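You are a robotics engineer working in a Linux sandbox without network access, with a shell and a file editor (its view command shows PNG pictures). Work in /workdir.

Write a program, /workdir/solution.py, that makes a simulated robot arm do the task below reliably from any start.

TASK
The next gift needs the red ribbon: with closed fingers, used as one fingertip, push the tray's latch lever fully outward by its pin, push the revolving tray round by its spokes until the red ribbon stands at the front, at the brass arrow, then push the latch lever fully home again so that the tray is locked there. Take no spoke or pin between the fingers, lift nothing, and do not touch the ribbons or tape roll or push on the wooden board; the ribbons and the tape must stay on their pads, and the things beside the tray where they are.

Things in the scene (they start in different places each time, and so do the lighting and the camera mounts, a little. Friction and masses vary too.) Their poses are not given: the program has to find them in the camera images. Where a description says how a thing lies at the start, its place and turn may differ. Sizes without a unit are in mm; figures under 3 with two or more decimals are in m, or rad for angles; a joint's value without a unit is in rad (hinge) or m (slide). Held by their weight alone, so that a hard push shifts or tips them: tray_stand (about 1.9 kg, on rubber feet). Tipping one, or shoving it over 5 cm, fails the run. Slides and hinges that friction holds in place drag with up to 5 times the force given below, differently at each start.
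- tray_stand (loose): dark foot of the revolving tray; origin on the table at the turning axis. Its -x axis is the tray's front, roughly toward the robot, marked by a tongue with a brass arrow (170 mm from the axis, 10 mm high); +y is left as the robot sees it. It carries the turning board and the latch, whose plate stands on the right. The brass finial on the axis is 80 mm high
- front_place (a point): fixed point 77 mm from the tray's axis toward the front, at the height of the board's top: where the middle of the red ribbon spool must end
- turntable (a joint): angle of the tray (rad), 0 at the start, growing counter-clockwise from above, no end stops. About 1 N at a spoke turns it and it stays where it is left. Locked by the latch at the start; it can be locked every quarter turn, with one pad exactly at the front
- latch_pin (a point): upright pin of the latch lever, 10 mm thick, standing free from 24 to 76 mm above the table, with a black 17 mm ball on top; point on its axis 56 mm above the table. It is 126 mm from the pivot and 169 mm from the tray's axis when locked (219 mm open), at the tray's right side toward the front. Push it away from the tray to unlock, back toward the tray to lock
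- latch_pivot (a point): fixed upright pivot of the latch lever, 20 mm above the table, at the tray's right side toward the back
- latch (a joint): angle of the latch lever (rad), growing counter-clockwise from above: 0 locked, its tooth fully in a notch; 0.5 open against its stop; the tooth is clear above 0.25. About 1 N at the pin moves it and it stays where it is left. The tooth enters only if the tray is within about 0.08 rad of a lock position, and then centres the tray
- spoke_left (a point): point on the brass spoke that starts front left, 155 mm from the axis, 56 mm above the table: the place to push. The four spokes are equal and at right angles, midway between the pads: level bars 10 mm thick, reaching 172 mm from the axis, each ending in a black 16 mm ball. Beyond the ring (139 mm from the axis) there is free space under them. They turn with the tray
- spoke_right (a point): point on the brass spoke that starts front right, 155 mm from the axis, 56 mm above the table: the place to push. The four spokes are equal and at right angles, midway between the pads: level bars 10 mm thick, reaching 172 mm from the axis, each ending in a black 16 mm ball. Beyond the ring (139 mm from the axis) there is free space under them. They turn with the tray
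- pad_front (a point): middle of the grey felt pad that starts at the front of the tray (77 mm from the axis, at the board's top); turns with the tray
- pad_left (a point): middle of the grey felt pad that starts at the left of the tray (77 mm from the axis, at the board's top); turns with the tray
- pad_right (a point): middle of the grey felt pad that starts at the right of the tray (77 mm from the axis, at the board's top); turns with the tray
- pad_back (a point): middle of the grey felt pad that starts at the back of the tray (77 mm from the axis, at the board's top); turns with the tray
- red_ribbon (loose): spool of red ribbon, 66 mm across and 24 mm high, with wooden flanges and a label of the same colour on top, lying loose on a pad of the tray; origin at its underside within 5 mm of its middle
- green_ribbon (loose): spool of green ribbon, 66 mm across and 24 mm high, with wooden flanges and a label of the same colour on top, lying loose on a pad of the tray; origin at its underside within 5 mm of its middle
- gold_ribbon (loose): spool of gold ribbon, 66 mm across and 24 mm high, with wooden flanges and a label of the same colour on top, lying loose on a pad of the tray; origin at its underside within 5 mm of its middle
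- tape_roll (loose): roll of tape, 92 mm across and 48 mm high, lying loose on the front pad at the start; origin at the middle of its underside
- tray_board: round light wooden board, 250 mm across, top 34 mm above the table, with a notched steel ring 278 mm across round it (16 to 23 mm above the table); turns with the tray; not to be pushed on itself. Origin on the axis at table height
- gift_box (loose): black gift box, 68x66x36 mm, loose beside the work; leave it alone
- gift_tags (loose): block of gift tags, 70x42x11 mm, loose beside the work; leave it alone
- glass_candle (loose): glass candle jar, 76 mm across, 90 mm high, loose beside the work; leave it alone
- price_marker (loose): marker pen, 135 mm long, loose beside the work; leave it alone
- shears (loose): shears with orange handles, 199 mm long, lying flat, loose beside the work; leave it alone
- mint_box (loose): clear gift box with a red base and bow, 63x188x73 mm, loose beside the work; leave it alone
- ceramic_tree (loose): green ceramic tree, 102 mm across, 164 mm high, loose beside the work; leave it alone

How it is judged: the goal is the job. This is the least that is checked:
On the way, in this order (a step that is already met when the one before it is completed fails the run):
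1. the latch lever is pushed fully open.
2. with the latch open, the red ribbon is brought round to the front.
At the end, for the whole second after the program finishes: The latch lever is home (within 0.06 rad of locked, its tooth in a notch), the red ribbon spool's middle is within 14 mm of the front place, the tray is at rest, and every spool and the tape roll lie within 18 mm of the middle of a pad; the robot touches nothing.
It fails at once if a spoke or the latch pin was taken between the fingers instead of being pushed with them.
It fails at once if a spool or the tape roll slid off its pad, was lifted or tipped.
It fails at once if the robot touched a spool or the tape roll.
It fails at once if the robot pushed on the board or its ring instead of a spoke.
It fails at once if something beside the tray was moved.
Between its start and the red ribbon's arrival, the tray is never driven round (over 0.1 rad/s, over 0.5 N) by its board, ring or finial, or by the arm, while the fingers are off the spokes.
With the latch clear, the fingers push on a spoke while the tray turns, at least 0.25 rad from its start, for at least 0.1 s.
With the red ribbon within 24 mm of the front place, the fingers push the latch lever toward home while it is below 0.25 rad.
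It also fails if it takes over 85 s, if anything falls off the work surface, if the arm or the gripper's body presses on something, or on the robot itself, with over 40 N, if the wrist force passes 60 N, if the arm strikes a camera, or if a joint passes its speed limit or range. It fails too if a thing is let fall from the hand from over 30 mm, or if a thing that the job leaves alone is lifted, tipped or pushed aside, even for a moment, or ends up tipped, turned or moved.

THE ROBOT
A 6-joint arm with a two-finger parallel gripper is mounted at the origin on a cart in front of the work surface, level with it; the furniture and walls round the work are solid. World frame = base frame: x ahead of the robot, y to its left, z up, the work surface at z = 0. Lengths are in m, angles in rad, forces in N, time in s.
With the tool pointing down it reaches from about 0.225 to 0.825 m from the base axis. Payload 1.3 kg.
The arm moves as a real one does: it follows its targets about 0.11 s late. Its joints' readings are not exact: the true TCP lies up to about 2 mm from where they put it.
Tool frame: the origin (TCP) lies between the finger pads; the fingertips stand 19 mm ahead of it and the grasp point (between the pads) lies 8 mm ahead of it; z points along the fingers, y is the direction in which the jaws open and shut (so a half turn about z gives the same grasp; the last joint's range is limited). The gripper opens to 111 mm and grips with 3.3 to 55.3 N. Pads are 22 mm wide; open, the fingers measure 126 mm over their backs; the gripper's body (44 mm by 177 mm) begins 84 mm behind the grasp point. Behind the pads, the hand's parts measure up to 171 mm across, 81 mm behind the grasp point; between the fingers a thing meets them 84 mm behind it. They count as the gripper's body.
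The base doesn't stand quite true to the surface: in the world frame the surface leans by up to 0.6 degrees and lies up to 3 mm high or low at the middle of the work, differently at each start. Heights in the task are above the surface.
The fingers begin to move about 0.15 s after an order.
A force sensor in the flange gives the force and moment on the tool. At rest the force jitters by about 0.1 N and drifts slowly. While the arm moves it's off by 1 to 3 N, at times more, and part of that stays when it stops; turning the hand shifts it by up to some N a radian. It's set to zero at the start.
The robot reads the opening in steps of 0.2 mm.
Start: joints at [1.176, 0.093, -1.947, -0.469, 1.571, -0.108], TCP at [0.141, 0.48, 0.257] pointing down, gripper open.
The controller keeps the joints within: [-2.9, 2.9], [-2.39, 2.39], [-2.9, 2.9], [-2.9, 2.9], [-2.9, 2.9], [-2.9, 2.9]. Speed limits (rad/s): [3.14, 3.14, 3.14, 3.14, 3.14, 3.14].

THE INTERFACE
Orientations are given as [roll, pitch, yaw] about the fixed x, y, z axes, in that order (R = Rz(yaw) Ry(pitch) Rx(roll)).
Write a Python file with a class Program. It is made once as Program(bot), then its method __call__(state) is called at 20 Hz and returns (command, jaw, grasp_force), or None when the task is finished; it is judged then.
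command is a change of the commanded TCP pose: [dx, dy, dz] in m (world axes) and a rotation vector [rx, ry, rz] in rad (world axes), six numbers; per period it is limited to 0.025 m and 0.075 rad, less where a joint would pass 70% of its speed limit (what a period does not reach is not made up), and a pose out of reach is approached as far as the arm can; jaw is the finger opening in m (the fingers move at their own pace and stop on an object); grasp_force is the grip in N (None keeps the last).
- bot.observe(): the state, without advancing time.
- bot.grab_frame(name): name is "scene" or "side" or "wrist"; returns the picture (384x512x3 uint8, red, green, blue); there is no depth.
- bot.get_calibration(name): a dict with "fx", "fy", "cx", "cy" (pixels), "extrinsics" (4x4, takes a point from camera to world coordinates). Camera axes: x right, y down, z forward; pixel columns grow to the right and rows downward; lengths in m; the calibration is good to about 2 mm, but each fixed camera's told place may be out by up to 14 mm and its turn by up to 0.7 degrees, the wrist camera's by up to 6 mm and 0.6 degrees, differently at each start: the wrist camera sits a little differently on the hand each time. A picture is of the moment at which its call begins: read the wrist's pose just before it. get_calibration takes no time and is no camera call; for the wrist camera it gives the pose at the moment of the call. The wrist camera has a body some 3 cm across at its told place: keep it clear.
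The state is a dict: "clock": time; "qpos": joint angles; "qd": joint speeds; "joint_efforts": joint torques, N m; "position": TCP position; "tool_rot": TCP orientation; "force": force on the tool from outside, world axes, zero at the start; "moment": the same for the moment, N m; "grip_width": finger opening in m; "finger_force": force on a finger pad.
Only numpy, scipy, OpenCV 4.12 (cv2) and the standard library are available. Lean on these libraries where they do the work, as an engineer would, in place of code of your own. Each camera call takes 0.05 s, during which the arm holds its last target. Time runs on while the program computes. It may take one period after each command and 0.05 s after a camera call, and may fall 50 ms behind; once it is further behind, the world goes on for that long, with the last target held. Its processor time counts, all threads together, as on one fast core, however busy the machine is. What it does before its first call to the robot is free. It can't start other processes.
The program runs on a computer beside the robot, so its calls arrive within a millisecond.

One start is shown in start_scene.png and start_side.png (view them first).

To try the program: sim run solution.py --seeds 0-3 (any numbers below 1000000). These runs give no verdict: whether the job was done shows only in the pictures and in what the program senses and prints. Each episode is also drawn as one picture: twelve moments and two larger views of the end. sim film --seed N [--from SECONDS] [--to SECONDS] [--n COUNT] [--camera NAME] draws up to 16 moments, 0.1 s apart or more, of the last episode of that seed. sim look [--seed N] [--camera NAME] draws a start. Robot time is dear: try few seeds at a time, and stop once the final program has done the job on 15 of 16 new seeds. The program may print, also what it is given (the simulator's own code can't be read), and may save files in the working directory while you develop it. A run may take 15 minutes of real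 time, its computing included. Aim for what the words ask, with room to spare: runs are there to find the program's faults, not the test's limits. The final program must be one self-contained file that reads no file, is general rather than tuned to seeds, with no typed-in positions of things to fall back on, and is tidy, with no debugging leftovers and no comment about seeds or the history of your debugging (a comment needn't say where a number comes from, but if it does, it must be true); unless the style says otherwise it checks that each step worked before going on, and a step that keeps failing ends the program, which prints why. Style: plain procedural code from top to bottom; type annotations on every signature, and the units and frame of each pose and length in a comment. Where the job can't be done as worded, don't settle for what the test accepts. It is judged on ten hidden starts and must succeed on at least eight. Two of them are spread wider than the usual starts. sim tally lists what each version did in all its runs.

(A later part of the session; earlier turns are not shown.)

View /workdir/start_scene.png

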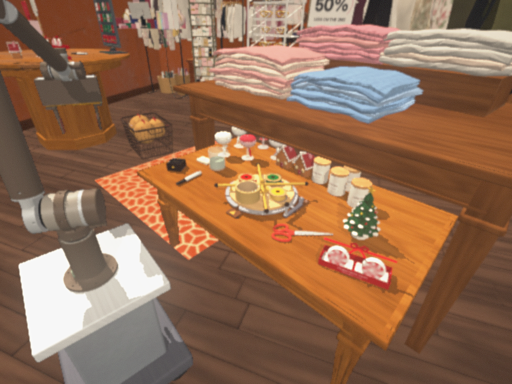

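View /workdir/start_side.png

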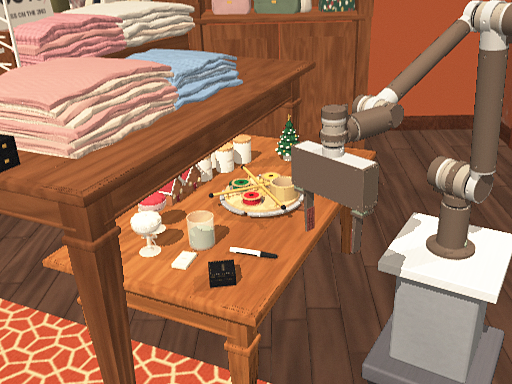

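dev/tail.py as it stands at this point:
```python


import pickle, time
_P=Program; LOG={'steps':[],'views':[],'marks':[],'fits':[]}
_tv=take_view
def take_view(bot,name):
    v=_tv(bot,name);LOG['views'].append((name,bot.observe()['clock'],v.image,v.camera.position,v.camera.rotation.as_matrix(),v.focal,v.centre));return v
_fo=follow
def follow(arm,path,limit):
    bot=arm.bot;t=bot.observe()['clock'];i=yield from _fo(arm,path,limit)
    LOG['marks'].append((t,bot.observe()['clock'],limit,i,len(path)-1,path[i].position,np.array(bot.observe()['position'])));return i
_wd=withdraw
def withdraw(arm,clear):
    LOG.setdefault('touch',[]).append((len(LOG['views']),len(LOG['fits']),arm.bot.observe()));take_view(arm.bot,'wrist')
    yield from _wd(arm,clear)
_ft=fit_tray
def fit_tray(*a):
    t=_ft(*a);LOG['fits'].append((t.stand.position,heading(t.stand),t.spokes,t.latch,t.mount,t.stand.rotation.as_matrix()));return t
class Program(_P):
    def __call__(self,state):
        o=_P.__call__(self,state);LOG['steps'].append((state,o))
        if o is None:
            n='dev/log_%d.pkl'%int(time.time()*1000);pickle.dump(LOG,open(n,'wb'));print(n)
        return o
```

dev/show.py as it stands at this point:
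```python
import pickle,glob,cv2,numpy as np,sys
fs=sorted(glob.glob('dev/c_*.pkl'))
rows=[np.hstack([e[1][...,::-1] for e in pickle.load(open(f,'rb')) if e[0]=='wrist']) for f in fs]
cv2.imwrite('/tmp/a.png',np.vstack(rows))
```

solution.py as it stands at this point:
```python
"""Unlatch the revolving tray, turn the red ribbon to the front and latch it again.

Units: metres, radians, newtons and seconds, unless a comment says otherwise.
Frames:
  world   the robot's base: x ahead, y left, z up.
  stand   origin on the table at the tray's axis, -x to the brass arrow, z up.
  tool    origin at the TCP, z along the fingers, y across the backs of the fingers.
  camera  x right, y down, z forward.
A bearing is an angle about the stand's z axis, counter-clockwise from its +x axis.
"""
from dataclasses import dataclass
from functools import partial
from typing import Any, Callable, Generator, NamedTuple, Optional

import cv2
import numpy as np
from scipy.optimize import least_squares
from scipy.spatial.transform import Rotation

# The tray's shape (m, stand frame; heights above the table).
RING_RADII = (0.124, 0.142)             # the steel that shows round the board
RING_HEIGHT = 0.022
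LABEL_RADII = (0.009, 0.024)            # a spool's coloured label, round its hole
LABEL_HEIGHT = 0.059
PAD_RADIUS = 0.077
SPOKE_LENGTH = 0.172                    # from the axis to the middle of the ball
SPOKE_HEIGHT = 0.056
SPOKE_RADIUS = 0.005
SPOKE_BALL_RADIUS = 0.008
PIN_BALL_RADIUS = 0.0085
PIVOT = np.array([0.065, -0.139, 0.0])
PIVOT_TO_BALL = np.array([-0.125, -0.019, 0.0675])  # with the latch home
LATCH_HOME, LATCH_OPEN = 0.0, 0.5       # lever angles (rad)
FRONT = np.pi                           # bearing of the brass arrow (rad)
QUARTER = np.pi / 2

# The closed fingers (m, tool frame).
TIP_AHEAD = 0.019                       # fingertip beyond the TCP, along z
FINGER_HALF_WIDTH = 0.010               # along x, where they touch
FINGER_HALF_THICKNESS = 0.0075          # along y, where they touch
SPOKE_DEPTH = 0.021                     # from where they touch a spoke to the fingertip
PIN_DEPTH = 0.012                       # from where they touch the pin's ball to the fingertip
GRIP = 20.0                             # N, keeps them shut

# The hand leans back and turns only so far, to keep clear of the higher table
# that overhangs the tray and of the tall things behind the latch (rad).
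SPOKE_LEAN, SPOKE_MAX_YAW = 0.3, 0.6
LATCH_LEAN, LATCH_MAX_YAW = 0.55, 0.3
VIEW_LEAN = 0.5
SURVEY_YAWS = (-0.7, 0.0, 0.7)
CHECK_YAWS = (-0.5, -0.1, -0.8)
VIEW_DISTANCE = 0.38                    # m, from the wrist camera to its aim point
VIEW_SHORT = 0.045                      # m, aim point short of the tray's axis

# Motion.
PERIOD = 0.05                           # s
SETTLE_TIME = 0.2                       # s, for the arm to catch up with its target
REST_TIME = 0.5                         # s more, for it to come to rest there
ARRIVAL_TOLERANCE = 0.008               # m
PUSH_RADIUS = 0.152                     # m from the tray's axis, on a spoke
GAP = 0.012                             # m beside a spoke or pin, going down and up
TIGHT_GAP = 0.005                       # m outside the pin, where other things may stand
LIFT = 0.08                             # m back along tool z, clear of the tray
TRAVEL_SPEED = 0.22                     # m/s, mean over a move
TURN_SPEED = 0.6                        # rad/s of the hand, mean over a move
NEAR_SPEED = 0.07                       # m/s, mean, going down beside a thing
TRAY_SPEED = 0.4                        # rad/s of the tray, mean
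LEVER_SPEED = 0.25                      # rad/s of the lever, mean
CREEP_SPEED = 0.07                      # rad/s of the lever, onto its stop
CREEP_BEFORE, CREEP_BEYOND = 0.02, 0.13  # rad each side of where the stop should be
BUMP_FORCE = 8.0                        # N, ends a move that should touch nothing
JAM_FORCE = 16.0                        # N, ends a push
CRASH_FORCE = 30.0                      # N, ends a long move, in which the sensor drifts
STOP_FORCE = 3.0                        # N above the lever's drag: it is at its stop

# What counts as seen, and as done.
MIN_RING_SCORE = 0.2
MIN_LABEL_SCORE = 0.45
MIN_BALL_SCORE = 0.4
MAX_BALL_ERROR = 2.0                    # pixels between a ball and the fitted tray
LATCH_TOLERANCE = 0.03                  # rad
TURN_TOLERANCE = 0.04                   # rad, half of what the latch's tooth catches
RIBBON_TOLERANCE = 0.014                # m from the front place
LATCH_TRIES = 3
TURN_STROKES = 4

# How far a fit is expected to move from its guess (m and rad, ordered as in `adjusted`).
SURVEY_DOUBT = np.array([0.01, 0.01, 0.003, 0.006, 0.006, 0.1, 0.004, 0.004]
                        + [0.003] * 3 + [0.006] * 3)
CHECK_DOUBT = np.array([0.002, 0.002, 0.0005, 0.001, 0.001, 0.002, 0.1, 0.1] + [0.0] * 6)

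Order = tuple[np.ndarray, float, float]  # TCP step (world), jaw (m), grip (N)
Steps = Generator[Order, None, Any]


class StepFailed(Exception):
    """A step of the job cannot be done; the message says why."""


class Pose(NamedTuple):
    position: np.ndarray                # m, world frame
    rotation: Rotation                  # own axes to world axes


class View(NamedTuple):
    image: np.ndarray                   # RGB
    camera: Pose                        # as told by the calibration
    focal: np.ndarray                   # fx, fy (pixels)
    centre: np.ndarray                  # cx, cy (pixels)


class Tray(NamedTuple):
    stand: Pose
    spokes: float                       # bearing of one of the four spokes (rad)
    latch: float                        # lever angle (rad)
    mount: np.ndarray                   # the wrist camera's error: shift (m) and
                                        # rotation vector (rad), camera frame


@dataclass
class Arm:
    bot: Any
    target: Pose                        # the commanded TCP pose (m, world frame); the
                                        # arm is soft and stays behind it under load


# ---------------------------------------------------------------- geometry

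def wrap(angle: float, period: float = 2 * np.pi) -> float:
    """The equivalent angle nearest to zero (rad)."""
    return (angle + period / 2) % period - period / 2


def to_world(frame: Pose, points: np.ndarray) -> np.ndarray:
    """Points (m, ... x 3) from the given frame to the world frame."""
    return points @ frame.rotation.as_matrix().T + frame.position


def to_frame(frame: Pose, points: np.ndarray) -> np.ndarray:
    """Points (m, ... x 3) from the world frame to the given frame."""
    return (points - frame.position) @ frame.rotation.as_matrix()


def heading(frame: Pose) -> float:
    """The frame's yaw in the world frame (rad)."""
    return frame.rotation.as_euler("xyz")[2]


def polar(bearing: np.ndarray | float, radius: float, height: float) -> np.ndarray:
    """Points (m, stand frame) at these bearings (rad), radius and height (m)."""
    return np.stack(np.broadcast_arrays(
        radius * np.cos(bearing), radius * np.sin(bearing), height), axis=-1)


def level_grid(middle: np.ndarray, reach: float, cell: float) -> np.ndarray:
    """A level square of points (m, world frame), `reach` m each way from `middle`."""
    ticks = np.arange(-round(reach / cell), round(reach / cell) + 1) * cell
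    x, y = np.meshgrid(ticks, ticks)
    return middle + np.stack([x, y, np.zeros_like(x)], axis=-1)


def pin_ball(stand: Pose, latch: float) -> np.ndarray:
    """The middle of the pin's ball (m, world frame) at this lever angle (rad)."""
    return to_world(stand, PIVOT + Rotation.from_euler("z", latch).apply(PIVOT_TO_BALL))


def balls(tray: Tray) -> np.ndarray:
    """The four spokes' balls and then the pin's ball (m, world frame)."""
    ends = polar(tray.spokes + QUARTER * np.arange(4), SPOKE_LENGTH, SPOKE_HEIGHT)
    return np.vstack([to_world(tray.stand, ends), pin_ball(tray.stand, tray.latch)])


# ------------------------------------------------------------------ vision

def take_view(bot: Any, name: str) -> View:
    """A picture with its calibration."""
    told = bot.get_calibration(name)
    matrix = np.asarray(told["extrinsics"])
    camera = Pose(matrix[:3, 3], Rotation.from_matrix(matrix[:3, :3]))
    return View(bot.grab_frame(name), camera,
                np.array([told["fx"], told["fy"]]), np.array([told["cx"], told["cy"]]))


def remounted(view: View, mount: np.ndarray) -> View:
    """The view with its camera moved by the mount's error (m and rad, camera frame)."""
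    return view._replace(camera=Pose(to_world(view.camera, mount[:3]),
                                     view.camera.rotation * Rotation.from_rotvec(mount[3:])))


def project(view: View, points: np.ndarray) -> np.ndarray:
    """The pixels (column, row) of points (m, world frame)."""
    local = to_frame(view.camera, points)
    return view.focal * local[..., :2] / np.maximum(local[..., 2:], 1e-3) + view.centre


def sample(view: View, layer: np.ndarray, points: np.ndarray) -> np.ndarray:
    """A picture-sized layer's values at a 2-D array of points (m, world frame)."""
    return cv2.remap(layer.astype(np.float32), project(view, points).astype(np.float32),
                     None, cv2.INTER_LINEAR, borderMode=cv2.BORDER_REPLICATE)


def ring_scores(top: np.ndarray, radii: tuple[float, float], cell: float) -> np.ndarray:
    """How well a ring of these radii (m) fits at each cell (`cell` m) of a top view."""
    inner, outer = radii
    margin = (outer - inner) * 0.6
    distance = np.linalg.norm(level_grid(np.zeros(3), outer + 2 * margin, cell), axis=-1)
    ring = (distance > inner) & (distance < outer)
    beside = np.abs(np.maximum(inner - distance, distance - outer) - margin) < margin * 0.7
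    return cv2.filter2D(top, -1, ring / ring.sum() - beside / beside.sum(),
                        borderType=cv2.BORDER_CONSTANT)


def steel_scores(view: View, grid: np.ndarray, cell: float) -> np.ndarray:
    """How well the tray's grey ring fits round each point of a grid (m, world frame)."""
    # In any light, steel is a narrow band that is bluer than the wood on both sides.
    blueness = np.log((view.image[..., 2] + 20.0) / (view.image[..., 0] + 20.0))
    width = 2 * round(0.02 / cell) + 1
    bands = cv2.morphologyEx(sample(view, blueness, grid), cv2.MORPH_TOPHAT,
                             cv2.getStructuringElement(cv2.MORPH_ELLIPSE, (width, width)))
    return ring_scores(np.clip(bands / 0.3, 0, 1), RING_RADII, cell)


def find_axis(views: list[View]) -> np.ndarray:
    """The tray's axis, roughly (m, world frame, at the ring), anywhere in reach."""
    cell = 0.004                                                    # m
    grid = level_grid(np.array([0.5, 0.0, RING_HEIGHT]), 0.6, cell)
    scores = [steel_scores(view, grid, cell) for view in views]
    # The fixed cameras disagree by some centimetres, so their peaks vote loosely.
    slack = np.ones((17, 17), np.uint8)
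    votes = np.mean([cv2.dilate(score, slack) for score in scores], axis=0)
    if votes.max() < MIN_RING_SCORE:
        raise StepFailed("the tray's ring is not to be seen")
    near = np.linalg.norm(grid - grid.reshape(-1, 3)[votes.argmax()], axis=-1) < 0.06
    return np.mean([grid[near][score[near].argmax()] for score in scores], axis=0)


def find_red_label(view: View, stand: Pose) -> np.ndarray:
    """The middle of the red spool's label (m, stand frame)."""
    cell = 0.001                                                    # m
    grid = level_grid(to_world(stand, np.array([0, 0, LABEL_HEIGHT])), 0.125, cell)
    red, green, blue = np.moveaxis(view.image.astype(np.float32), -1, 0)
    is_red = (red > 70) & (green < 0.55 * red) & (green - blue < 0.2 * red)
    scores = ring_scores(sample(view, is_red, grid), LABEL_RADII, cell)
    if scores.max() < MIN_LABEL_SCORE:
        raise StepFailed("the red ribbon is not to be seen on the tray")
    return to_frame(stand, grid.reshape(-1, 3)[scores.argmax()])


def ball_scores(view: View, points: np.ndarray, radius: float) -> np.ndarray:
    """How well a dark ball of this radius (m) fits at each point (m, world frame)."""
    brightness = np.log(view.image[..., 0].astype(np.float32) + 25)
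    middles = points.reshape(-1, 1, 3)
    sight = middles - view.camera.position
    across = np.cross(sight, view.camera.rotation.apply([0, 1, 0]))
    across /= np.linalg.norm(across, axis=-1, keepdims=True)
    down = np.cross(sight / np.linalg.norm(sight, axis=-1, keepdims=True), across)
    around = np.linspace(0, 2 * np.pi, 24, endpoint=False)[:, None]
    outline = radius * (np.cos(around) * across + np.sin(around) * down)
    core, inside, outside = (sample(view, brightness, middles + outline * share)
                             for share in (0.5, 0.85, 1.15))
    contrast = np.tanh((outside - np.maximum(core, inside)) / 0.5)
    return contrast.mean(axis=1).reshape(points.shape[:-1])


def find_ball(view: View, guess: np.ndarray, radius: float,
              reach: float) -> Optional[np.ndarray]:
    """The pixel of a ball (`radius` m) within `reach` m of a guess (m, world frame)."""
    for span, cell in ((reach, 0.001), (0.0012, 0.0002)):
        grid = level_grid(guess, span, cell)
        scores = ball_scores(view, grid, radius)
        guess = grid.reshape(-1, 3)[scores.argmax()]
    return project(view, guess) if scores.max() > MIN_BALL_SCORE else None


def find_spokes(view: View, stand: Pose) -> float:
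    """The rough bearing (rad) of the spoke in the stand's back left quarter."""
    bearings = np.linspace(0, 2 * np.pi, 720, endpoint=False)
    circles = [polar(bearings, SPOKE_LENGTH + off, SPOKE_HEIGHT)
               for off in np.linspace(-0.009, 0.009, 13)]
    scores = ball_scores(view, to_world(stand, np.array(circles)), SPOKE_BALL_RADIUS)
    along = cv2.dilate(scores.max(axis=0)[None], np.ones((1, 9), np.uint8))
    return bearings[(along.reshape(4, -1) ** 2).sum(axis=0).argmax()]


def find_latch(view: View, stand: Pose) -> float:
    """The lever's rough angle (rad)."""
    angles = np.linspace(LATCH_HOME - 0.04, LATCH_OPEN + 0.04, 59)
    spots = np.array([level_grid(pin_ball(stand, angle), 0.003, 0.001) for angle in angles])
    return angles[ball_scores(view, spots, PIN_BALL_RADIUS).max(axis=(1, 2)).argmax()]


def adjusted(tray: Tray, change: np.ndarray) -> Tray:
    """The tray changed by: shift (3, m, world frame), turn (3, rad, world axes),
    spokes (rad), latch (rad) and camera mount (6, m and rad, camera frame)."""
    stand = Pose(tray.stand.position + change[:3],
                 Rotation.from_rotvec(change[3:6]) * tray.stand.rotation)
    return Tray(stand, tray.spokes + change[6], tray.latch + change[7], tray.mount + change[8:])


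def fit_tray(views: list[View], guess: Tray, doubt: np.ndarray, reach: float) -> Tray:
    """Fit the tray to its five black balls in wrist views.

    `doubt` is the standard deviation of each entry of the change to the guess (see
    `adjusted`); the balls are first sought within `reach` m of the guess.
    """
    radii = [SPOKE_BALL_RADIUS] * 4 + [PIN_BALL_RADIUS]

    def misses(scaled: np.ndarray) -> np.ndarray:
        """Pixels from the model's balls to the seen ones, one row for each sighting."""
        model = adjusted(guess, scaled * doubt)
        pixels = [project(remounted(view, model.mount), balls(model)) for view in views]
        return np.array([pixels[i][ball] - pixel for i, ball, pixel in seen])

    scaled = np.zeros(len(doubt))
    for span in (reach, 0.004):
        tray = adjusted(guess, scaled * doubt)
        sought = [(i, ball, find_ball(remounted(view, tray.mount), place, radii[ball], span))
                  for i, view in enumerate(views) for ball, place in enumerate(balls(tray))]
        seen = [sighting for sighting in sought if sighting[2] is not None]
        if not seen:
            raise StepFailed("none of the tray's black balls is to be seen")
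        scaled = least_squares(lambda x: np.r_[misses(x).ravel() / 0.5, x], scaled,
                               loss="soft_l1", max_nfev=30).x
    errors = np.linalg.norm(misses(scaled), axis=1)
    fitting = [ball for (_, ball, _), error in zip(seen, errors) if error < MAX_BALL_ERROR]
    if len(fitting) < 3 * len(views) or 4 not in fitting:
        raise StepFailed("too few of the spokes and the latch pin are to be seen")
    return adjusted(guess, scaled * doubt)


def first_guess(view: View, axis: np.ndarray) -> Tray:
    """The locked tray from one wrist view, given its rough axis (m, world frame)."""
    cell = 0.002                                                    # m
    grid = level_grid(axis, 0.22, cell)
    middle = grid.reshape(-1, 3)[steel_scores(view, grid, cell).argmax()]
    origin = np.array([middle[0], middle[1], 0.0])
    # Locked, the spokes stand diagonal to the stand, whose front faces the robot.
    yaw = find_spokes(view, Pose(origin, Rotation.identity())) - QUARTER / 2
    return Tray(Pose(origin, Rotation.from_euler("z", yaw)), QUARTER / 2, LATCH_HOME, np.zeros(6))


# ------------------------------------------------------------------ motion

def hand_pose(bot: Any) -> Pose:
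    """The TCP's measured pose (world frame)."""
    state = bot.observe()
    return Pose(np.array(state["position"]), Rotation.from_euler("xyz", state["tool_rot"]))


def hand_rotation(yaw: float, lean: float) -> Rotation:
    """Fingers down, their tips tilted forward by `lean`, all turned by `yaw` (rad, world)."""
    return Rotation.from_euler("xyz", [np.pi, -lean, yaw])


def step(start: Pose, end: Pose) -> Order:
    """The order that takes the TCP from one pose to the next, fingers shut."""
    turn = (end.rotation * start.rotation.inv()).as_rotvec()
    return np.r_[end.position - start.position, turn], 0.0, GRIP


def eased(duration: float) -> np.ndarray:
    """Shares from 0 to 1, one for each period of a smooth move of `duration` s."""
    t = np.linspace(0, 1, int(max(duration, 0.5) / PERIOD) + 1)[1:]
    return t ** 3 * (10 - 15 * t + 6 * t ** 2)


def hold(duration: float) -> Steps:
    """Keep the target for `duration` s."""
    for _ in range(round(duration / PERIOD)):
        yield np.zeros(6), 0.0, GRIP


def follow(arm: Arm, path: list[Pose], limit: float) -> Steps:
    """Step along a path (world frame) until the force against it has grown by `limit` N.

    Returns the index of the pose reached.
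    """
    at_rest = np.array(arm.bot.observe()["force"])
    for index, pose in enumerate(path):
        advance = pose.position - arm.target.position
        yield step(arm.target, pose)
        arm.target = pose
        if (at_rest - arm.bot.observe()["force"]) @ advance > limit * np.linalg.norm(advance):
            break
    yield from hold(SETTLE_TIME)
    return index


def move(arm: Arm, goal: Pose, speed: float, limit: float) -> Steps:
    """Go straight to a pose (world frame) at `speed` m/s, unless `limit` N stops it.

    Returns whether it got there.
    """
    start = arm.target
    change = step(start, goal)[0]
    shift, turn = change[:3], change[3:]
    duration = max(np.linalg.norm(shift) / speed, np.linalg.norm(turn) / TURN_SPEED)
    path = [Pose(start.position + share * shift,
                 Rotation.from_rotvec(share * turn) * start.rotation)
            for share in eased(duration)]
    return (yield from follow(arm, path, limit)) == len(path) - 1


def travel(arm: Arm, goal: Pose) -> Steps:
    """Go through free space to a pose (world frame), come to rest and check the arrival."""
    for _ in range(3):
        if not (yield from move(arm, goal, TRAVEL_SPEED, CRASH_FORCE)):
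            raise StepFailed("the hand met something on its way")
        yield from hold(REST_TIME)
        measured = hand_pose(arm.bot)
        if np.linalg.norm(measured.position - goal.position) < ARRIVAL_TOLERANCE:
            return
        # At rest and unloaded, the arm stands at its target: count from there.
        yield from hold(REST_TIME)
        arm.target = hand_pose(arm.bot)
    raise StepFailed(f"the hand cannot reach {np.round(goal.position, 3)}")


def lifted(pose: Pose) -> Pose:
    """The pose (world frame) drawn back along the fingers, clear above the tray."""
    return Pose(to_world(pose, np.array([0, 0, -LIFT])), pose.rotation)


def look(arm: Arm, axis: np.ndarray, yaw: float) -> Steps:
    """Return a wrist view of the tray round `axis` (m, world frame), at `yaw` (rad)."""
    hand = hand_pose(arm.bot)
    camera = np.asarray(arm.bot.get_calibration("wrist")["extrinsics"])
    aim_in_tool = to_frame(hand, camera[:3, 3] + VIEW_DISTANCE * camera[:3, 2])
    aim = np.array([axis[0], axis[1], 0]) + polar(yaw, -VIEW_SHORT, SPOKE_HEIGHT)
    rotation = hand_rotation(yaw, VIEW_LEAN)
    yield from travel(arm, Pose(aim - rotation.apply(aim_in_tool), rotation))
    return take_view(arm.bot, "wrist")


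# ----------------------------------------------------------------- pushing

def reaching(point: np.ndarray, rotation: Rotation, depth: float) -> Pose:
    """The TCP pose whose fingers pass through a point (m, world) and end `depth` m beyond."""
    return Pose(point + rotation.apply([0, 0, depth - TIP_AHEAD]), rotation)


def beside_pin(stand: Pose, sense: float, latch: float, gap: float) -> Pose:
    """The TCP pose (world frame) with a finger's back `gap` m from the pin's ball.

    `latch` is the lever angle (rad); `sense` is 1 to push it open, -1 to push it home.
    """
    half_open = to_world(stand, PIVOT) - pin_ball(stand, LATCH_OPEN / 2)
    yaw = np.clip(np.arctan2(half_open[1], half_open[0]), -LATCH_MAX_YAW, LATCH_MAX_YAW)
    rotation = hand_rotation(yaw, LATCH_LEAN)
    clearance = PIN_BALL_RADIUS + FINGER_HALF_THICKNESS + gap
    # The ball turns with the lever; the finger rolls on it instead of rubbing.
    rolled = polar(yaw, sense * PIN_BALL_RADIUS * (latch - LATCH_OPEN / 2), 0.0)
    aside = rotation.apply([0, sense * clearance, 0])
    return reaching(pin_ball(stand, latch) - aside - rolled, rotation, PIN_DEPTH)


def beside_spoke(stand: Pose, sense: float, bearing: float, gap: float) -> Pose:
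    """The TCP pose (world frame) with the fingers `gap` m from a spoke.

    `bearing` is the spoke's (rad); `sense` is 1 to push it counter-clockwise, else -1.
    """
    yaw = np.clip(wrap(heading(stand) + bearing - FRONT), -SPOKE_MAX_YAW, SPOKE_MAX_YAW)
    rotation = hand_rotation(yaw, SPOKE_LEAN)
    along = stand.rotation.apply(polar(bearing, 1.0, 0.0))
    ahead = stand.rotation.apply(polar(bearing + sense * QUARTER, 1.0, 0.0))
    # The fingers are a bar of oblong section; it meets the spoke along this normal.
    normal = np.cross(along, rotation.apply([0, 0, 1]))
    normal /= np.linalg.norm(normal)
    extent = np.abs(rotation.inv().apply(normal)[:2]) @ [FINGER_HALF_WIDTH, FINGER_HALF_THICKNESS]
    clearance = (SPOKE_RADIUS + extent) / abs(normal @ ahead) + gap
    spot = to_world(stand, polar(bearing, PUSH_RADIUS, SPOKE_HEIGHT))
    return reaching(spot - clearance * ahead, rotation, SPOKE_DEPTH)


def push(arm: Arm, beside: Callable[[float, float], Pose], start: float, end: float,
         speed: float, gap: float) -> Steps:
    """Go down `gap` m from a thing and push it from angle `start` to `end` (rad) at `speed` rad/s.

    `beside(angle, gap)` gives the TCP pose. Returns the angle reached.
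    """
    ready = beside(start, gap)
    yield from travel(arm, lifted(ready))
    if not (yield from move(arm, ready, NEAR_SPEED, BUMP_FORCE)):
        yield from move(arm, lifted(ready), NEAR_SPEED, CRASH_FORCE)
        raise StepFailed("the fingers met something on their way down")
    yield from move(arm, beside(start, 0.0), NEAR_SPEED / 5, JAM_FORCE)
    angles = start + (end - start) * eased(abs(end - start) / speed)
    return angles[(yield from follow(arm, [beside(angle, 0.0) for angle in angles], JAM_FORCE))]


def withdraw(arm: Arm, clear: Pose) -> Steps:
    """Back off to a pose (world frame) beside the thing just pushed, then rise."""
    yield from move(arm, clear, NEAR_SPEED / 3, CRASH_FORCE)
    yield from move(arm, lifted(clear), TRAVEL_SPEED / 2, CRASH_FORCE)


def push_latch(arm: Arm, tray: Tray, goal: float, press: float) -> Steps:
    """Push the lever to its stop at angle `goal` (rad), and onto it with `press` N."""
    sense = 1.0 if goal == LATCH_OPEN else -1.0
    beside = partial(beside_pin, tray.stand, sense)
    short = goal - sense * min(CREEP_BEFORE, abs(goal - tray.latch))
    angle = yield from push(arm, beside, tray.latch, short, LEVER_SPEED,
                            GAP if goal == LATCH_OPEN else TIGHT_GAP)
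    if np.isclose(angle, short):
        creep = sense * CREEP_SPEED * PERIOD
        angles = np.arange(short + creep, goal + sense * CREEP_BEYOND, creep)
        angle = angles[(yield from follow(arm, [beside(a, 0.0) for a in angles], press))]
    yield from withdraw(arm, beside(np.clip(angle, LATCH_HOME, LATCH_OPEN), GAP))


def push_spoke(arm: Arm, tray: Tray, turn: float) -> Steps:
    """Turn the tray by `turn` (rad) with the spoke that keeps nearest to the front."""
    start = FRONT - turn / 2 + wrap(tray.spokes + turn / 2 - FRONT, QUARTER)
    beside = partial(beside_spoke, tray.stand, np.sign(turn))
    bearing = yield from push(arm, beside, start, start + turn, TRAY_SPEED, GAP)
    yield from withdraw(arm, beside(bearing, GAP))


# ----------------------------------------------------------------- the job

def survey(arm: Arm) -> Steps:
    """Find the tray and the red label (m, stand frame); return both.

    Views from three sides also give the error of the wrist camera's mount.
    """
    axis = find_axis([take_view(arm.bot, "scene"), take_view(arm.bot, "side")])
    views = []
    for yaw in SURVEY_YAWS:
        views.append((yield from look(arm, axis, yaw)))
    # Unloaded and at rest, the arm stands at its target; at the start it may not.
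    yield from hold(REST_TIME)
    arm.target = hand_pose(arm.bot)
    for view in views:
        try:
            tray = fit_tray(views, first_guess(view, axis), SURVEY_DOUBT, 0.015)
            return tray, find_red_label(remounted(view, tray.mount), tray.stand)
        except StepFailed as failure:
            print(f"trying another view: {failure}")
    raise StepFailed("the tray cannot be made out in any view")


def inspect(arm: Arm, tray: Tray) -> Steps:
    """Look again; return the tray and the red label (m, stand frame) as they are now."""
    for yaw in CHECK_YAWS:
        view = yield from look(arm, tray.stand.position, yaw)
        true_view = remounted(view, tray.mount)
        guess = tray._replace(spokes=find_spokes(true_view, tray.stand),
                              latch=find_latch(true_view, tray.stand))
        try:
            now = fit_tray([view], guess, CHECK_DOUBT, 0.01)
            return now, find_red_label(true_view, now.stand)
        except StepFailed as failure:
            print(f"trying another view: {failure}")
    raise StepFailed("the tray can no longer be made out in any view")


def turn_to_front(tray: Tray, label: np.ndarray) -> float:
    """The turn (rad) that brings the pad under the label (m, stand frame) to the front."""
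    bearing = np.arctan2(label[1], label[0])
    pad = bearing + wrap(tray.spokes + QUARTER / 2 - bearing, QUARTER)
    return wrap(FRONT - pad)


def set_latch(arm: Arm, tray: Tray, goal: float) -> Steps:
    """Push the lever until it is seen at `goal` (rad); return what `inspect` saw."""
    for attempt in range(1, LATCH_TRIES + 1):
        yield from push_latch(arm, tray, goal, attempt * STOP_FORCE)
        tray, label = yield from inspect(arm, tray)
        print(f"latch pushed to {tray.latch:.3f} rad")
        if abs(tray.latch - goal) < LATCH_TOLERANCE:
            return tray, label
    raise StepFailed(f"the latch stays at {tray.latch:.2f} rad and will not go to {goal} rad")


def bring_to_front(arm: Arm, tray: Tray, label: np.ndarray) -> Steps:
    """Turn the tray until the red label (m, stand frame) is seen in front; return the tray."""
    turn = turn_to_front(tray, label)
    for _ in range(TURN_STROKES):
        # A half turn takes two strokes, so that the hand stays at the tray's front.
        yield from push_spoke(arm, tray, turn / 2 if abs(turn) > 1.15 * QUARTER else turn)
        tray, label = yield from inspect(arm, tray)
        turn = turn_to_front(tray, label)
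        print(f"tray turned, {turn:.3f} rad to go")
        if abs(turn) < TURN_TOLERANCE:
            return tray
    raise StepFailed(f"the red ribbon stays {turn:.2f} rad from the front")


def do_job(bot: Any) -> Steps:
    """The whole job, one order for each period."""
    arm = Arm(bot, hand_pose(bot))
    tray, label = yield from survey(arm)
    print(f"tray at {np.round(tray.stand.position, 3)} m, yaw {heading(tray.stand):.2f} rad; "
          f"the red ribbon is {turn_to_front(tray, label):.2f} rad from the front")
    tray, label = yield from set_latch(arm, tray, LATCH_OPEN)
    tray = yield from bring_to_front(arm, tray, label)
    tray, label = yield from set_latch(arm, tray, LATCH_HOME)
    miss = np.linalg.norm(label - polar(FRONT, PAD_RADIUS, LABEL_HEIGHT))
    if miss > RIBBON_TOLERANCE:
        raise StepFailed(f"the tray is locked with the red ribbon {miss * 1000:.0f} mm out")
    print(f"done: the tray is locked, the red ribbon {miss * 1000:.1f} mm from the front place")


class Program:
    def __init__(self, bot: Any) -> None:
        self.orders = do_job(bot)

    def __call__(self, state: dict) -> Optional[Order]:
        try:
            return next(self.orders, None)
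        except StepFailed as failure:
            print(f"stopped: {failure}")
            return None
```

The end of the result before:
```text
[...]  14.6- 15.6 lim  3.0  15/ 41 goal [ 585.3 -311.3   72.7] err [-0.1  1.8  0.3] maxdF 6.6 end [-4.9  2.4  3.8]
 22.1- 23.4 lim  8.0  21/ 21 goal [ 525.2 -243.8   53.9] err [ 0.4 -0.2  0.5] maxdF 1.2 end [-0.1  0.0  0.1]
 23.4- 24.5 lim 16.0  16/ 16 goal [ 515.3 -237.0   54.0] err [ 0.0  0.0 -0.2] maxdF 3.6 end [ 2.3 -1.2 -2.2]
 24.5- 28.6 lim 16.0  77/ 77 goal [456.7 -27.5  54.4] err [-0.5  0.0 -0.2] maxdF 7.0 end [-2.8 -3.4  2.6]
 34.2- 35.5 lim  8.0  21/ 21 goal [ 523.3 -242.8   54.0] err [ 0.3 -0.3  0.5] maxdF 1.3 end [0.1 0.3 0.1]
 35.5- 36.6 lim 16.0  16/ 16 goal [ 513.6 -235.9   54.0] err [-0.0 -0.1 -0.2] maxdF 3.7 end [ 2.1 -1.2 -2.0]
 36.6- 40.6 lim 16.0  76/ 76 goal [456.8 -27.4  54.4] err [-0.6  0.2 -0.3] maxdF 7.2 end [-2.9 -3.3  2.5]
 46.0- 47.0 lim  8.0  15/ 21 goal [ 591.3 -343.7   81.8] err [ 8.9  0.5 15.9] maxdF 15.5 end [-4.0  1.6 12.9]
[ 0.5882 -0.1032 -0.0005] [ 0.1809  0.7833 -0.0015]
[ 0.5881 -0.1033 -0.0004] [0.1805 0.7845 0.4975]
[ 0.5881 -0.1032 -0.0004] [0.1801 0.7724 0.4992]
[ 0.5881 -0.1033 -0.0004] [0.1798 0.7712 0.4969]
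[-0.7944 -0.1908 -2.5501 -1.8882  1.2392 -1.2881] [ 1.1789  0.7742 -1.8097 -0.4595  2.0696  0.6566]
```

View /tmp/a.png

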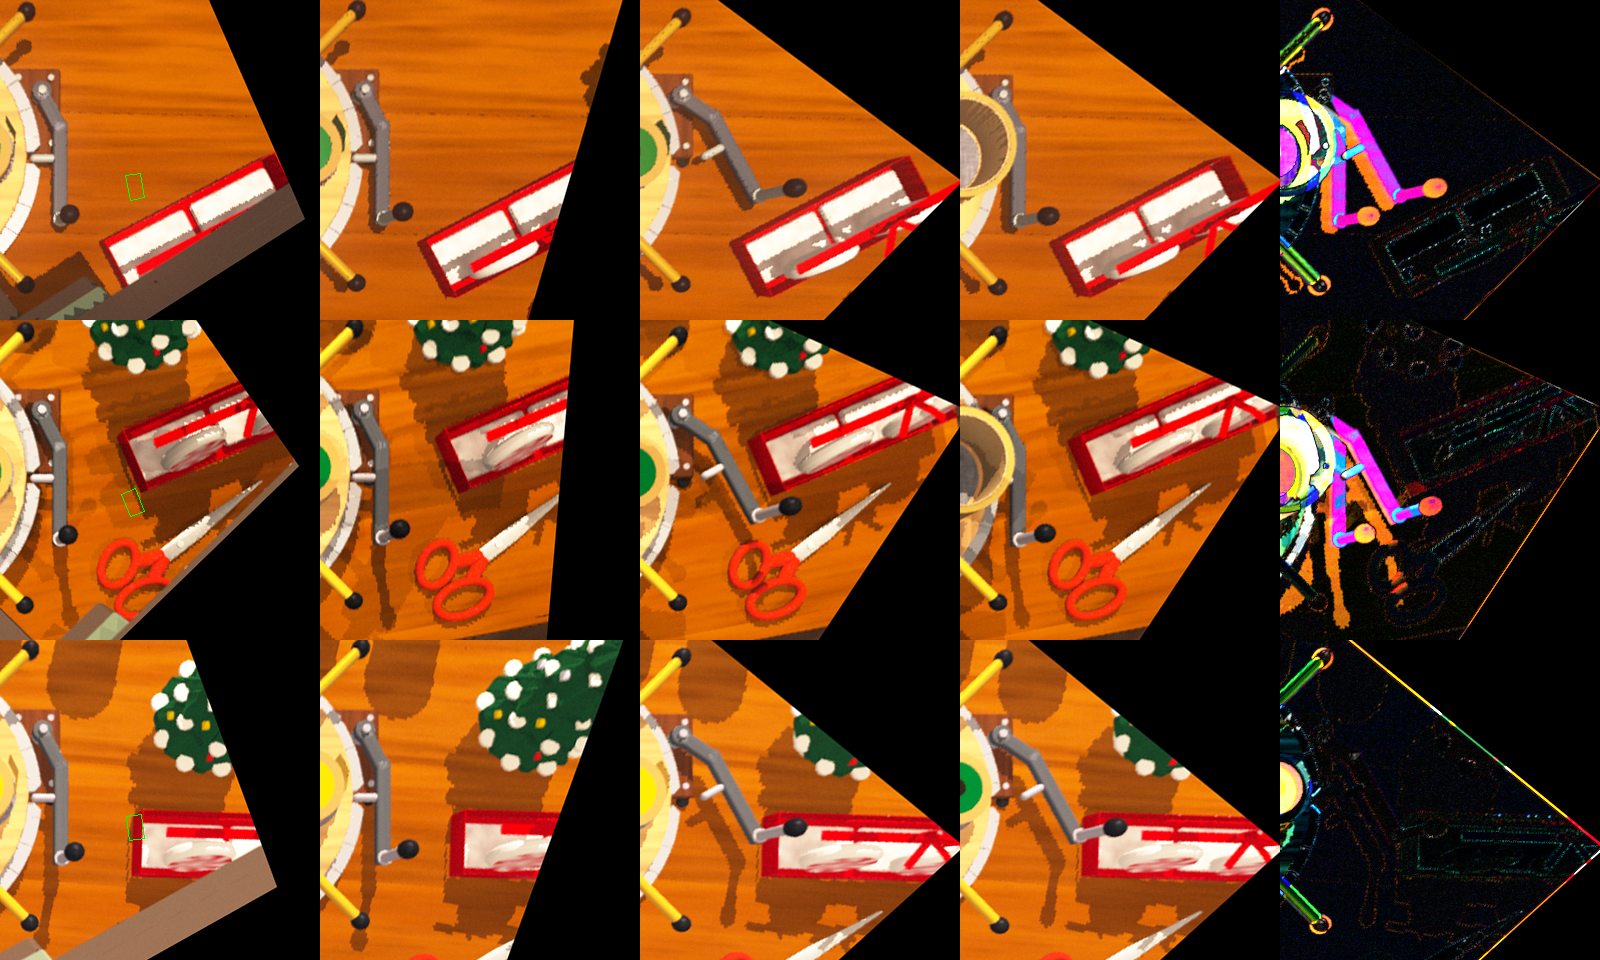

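```bash
cd /workdir; python3 - <<'E'
s=open('solution.py').read()
def rep(a,b):
    global s
    assert s.count(a)==1,(s.count(a),a)
    s=s.replace(a,b)
rep("from scipy.spatial.transform","from scipy.spatial.distance import cdist\nfrom scipy.spatial.transform")
rep("QUARTER = np.pi / 2\n","QUARTER = np.pi / 2\nBOX_HEIGHT = 0.073                      # the mint box, which may stand close to the latch\n")
rep("VIEW_LEAN = 0.5\n","""# Where the mint box is in the way, the fingers start on another side of the open pin.
PIN_SIDES = (-1.4, -1.8, -1.0, -0.5, -0.05)  # bearings from the pin (rad)
MAX_TWIST = 1.4                         # rad, keeps the last joint within its range
BOX_ROOM = 0.008                        # m between the fingers and the box is enough
VIEW_LEAN = 0.5
""")
rep("LEVER_SPEED = 0.25 ","LEVER_SPEED = 0.18 ")
rep('''def ball_scores(''','''def find_box(view: View, stand: Pose) -> np.ndarray:
    """Points (m, world frame) of the mint box's crimson base round the open pin, if any."""
    under_pin = pin_ball(stand, LATCH_OPEN) - [0, 0, PIVOT_TO_BALL[2]]
    grid = level_grid(under_pin, 0.06, 0.001)
    red, green, blue = np.moveaxis(view.image.astype(np.float32), -1, 0)
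    is_crimson = (red > 50) & (green < 0.45 * red) & (green - blue < 0.06 * red)
    top = (sample(view, is_crimson, grid) > 0.5).astype(np.uint8)
    return grid[cv2.morphologyEx(top, cv2.MORPH_OPEN, np.ones((3, 3), np.uint8)) > 0]


def ball_scores(''')
a=s.index('def beside_pin(');b=s.index('def beside_spoke(')
s=s[:a]+'''def latch_yaw(stand: Pose) -> float:
    """The hand's yaw (rad, world frame) at the latch: along the lever, as far as allowed."""
    lever = to_world(stand, PIVOT) - pin_ball(stand, LATCH_OPEN / 2)
    return np.clip(np.arctan2(lever[1], lever[0]), -LATCH_MAX_YAW, LATCH_MAX_YAW)


def beside_pin(stand: Pose, sense: float, twist: float, latch: float, gap: float) -> Pose:
    """The TCP pose (world frame) with a finger's back `gap` m from the pin's ball.

    `latch` is the lever angle (rad); `sense` is 1 to push it open, -1 to push it home.
    With the lever open the fingers stand `twist` rad counter-clockwise round the pin;
    they come round to their usual side by the time it is nearly home.
    """
    yaw = latch_yaw(stand)
    twist = np.interp(latch, [LATCH_OPEN / 5, LATCH_OPEN], [0.0, twist])
    rotation = hand_rotation(yaw, LATCH_LEAN) * Rotation.from_euler("z", -twist)
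    aside = rotation.apply([0, sense * (PIN_BALL_RADIUS + FINGER_HALF_THICKNESS + gap), 0])
    # The ball turns with the lever; the finger rolls on it instead of rubbing.
    rolled = polar(yaw + twist, sense * PIN_BALL_RADIUS * (latch - LATCH_OPEN / 2), 0.0)
    return reaching(pin_ball(stand, latch) - aside - rolled, rotation, PIN_DEPTH)


def choose_twist(stand: Pose, box: np.ndarray) -> float:
    """The twist (rad) that keeps the fingers off the box (points, m, world frame)."""
    if len(box) == 0:
        return 0.0
    usual_side = latch_yaw(stand) - QUARTER - heading(stand)
    twists = [0.0] + [min(side - usual_side, MAX_TWIST) for side in PIN_SIDES]
    fingers = np.stack(np.meshgrid(                                 # m, tool frame
        np.linspace(-1, 1, 9) * FINGER_HALF_WIDTH, np.linspace(-1, 1, 7) * FINGER_HALF_THICKNESS,
        np.linspace(-TIP_AHEAD, TIP_AHEAD, 13)), axis=-1).reshape(-1, 3)
    rooms = []
    for twist in twists:
        points = to_world(beside_pin(stand, -1.0, twist, LATCH_OPEN, TIGHT_GAP), fingers)
        low = points[to_frame(stand, points)[:, 2] < BOX_HEIGHT + BOX_ROOM / 2]
        rooms.append(min(cdist(low[:, :2], box[:, :2]).min(), BOX_ROOM))
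    return twists[np.argmax(rooms)]


'''+s[b:]
rep("def push_latch(arm: Arm, tray: Tray, goal: float, press: float)","def push_latch(arm: Arm, tray: Tray, goal: float, twist: float, press: float)")
rep("partial(beside_pin, tray.stand, sense)","partial(beside_pin, tray.stand, sense, twist)")
rep('''    """Find the tray and the red label (m, stand frame); return both.''','''    """Return the tray, the red label (m, stand frame) and the box's points (m, world frame).''')
rep('''            return tray, find_red_label(remounted(view, tray.mount), tray.stand)''','''            return (tray, find_red_label(remounted(view, tray.mount), tray.stand),
                    find_box(remounted(views[1], tray.mount), tray.stand))''')
rep("def set_latch(arm: Arm, tray: Tray, goal: float)","def set_latch(arm: Arm, tray: Tray, goal: float, twist: float)")
rep("push_latch(arm, tray, goal, attempt","push_latch(arm, tray, goal, twist, attempt")
rep("tray, label = yield from survey(arm)","tray, label, box = yield from survey(arm)")
rep("set_latch(arm, tray, LATCH_OPEN)","set_latch(arm, tray, LATCH_OPEN, 0.0)")
rep("set_latch(arm, tray, LATCH_HOME)","set_latch(arm, tray, LATCH_HOME, choose_twist(tray.stand, box))")
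open('solution.py','w').write(s)
t=open('dev/tail.py').read()
t=t.replace("_ft=fit_tray","""_ct=choose_twist
def choose_twist(s,b):
    t=_ct(s,b);print('box points',len(b),'twist %.2f'%t);return t
_ft=fit_tray""")
open('dev/tail.py','w').write(t)
E
cat > dev/box.py <<'E'
import sys;sys.path.insert(0,'.')
from solution import *
import pickle,glob
T=[]
for f in sorted(glob.glob('dev/log_*'))[-int(sys.argv[1]):]:
    L=pickle.load(open(f,'rb'));x=L['fits'][0];S=Pose(x[0],Rotation.from_matrix(x[5]));e=L['views'][3]
    v=remounted(View(e[2],Pose(e[3],Rotation.from_matrix(e[4])),e[5],e[6]),x[4]);b=find_box(v,S);tw=choose_twist(S,b)
    k=np.arange(-150,150)*.0005;X,Y=np.meshgrid(-k-.036,-k-.216,indexing='ij')
    im=cv2.remap(v.image,project(v,to_world(S,np.stack([X,Y,X*0],-1))).astype(np.float32),None,cv2.INTER_CUBIC)[...,::-1].copy()
    px=lambda P:np.int32([[150-(p[1]+.216)*2e3,150-(p[0]+.036)*2e3] for p in to_frame(S,P)])
    if len(b):
        for u in px(b): im[u[1]%300,u[0]%300]=(255,255,0)
    F=np.array([[a,c,z] for a in(-.01,.01) for c in(-.0075,.0075) for z in np.linspace(-.02,.019,40)]);P=to_world(beside_pin(S,-1,tw,.5,TIGHT_GAP),F);P=P[to_frame(S,P)[:,2]<.075]
    cv2.polylines(im,[cv2.convexHull(px(P))],True,(0,255,0));cv2.circle(im,(150,150),17,(0,0,0));cv2.putText(im,'%d %.2f'%(len(b),tw),(2,290),0,.6,(255,255,255));T.append(im)
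T+=[T[0]*0]*(-len(T)%5)
cv2.imwrite('/tmp/a.png',np.vstack([np.hstack(T[i:i+5]) for i in range(0,len(T),5)]))
E
python3 dev/box.py 10
cat > dev/ikc.py <<'E'
import sys;sys.path.insert(0,'.')
from solution import *
np.set_printoptions(precision=2,suppress=True,linewidth=170)
rz=lambda a:Rotation.from_rotvec([0,0,a]);ry=lambda a:Rotation.from_rotvec([0,a,0])
def fk(q):
    R1=rz(q[0]);R2=R1*ry(q[1]);R3=R2*ry(-q[2]);R4=R3*ry(q[3]);R5=R4*rz(q[4]-np.pi/2)
    p3=np.array([0,0,.206])+R2.apply([0,0,.411])+R3.apply([0,.054,.337]);p=p3+R4.apply([0,0,.158])+R5.apply([.205,0,0])
    return p,R5*ry(np.pi/2)*rz(np.pi+q[5])*rz(0),p3
q0=np.array([1.1765,0.0928,-1.9541,-0.4595,1.5724,-0.1076]);off=fk(q0)[1].inv()*Rotation.from_euler('xyz',[-3.1382,0.0163,1.2842]);print(off.as_rotvec(),fk(q0)[0])
def ik(P):
    f=lambda q:np.r_[fk(q)[0]-P.position,((fk(q)[1]*off).inv()*P.rotation).as_rotvec()*.2]
    return least_squares(f,[-.3,.6,-2.4,-1.8,1.7,-1.]).x
for cx,cy,yaw in [(.58,-.17,.45),(.58,-.17,.1),(.56,-.1,.3),(.55,.15,-.45),(.55,.05,-.45),(.55,0,.45),(.55,0,0),(.62,.15,-.45)]:
    S=Pose(np.array([cx,cy,0]),rz(yaw));Q=[]
    for tw in(0,min(-.05-(latch_yaw(S)-QUARTER-yaw),MAX_TWIST)):
        for l in(0,.5):
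            P=beside_pin(S,-1,tw,l,.005);Q+=[ik(P),ik(lifted(P))]
    P=beside_pin(S,1,0,0,GAP);Q+=[ik(P),ik(lifted(P))]
    for b in np.linspace(2.35,3.93,5):
        for sn in(1,-1):P=beside_spoke(S,sn,b,GAP);Q+=[ik(P),ik(lifted(P))]
    Q=np.array(Q);print(cx,cy,yaw,Q.min(0),Q.max(0),'j4 r min %.3f'%min(np.hypot(*fk(q)[2][:2]) for q in Q))
E
python3 dev/ikc.py
```

View /tmp/a.png

```text
[ 0.  0. -0.] [0.14 0.48 0.25]
0.58 -0.17 0.45 [-0.82  0.25 -2.56 -1.87  1.57 -2.4 ] [-0.33  0.91 -1.53 -0.86  2.06  0.01] j4 r min 0.220
0.58 -0.17 0.1 [-0.9   0.25 -2.56 -1.87  1.44 -2.42] [-0.15  0.81 -1.73 -0.93  2.08  0.44] j4 r min 0.221
0.56 -0.1 0.3 [-0.79  0.19 -2.66 -1.99  1.45 -2.38] [-0.06  0.8  -1.82 -1.    2.05  0.42] j4 r min 0.184
0.55 0.15 -0.45 [-0.35  0.22 -2.84 -2.54  1.29 -1.32] [ 0.58  0.86 -1.93 -0.99  1.73  1.17] j4 r min 0.143
0.55 0.05 -0.45 [-0.66  0.18 -2.81 -2.49  1.32 -1.6 ] [ 0.4   0.84 -2.1  -1.14  1.87  0.98] j4 r min 0.149
0.55 0 0.45 [-0.62  0.16 -2.71 -2.06  1.43 -2.2 ] [ 0.14  0.78 -1.94 -1.12  2.    0.46] j4 r min 0.167
0.55 0 0 [-0.75  0.16 -2.71 -2.06  1.34 -2.16] [ 0.29  0.69 -2.21 -1.2   2.04  0.87] j4 r min 0.168
0.62 0.15 -0.45 [-0.28  0.32 -2.62 -2.24  1.3  -1.28] [ 0.52  0.78 -1.74 -0.92  1.69  1.1 ] j4 r min 0.210
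Traceback (most recent call last):
  File "/workdir/dev/box.py", line 6, in <module>
    L=pickle.load(open(f,'rb'));x=L['fits'][0];S=Pose(x[0],Rotation.from_matrix(x[5]));e=L['views'][3]
                                                                                ~^^^
IndexError: tuple index out of range
```

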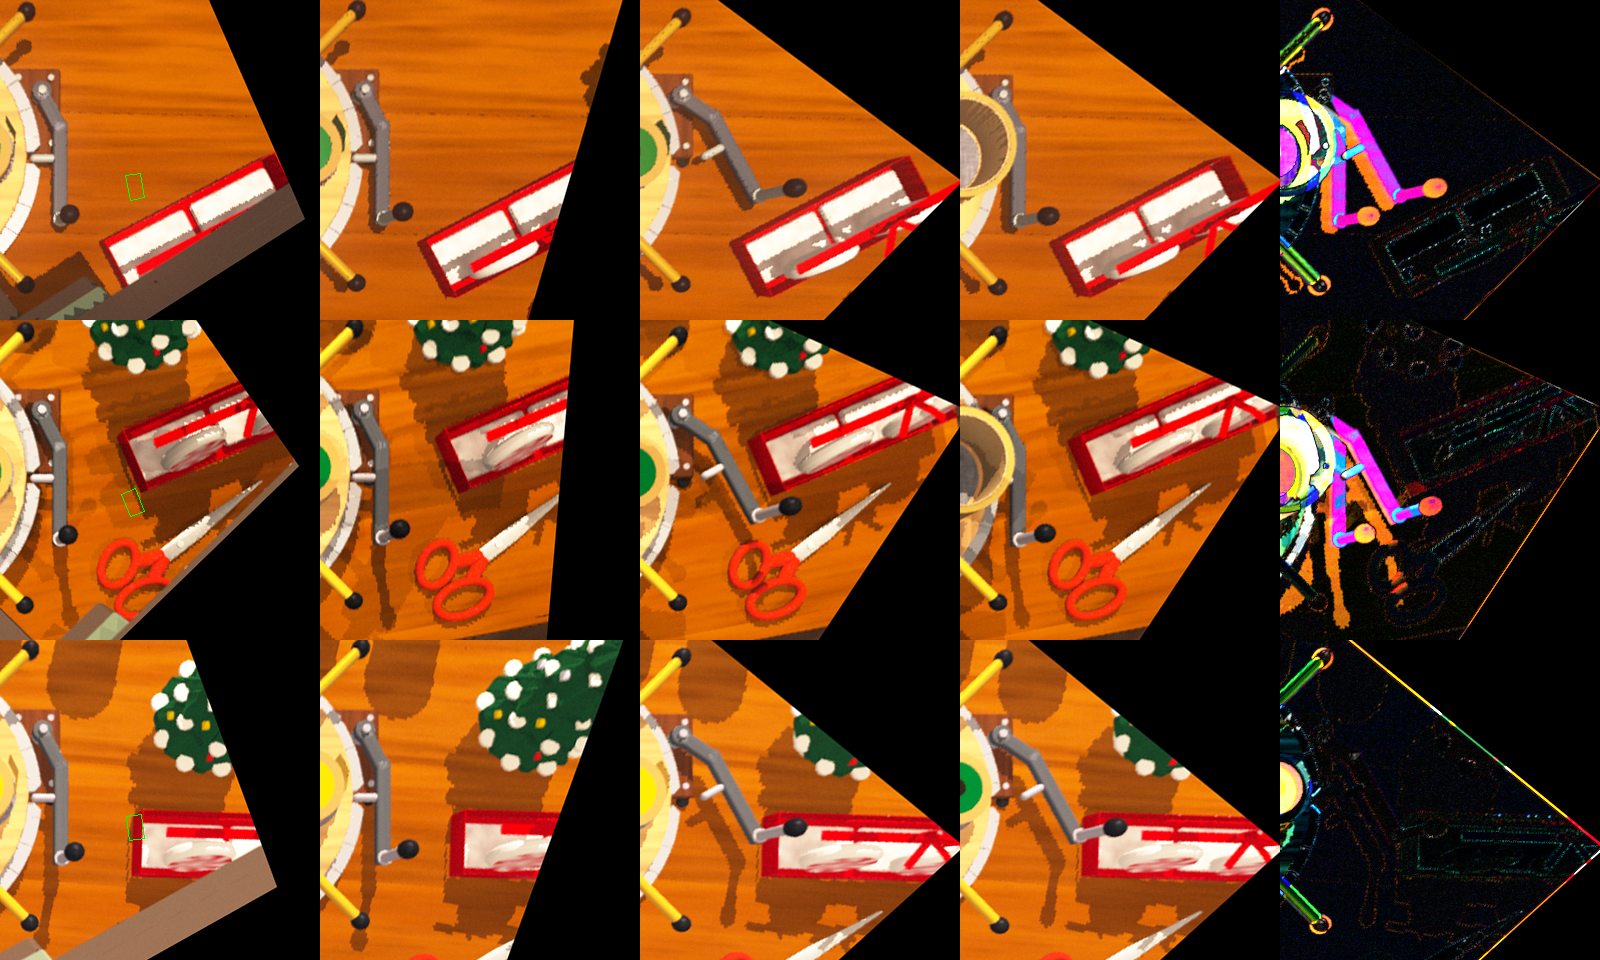

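```bash
cd /workdir; python3 - <<'E'
s=open('solution.py').read()
def rep(a,b):
    global s
    assert s.count(a)==1,(s.count(a),a)
    s=s.replace(a,b)
rep("LATCH_LEAN, LATCH_MAX_YAW = 0.55, 0.3\n","""LATCH_MAX_YAW = 0.3
# At the latch it leans less when the stand's yaw brings the pin near the robot,
# where the elbow would otherwise fold almost to its limit.
STAND_YAWS, LATCH_LEANS = (-0.3, 0.15), (0.35, 0.55)
""")
rep("    rotation = hand_rotation(yaw, LATCH_LEAN) *","    lean = np.interp(heading(stand), STAND_YAWS, LATCH_LEANS)\n    rotation = hand_rotation(yaw, lean) *")
open('solution.py','w').write(s)
E
python3 dev/ikc.py; python3 dev/box.py 9
```

View /tmp/a.png

```text
[ 0.  0. -0.] [0.14 0.48 0.25]
0.58 -0.17 0.45 [-0.82  0.25 -2.56 -1.87  1.57 -2.4 ] [-0.33  0.91 -1.53 -0.86  2.06  0.01] j4 r min 0.220
0.58 -0.17 0.1 [-0.89  0.25 -2.56 -1.87  1.44 -2.42] [-0.15  0.81 -1.73 -0.93  2.06  0.44] j4 r min 0.221
0.56 -0.1 0.3 [-0.79  0.19 -2.66 -1.99  1.45 -2.38] [-0.06  0.8  -1.82 -1.    2.05  0.42] j4 r min 0.184
0.55 0.15 -0.45 [-0.3   0.18 -2.67 -2.    1.29 -1.31] [ 0.58  0.69 -1.93 -0.99  1.67  1.17] j4 r min 0.180
0.55 0.05 -0.45 [-0.57  0.18 -2.71 -2.06  1.32 -1.56] [ 0.4   0.65 -2.1  -1.14  1.75  0.98] j4 r min 0.169
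0.55 0 0.45 [-0.62  0.16 -2.71 -2.06  1.43 -2.2 ] [ 0.14  0.78 -1.94 -1.12  2.    0.46] j4 r min 0.167
0.55 0 0 [-0.72  0.16 -2.71 -2.06  1.34 -2.14] [ 0.29  0.66 -2.19 -1.2   1.98  0.87] j4 r min 0.168
0.62 0.15 -0.45 [-0.25  0.29 -2.47 -1.8   1.3  -1.27] [ 0.52  0.78 -1.74 -0.92  1.67  1.1 ] j4 r min 0.248
```

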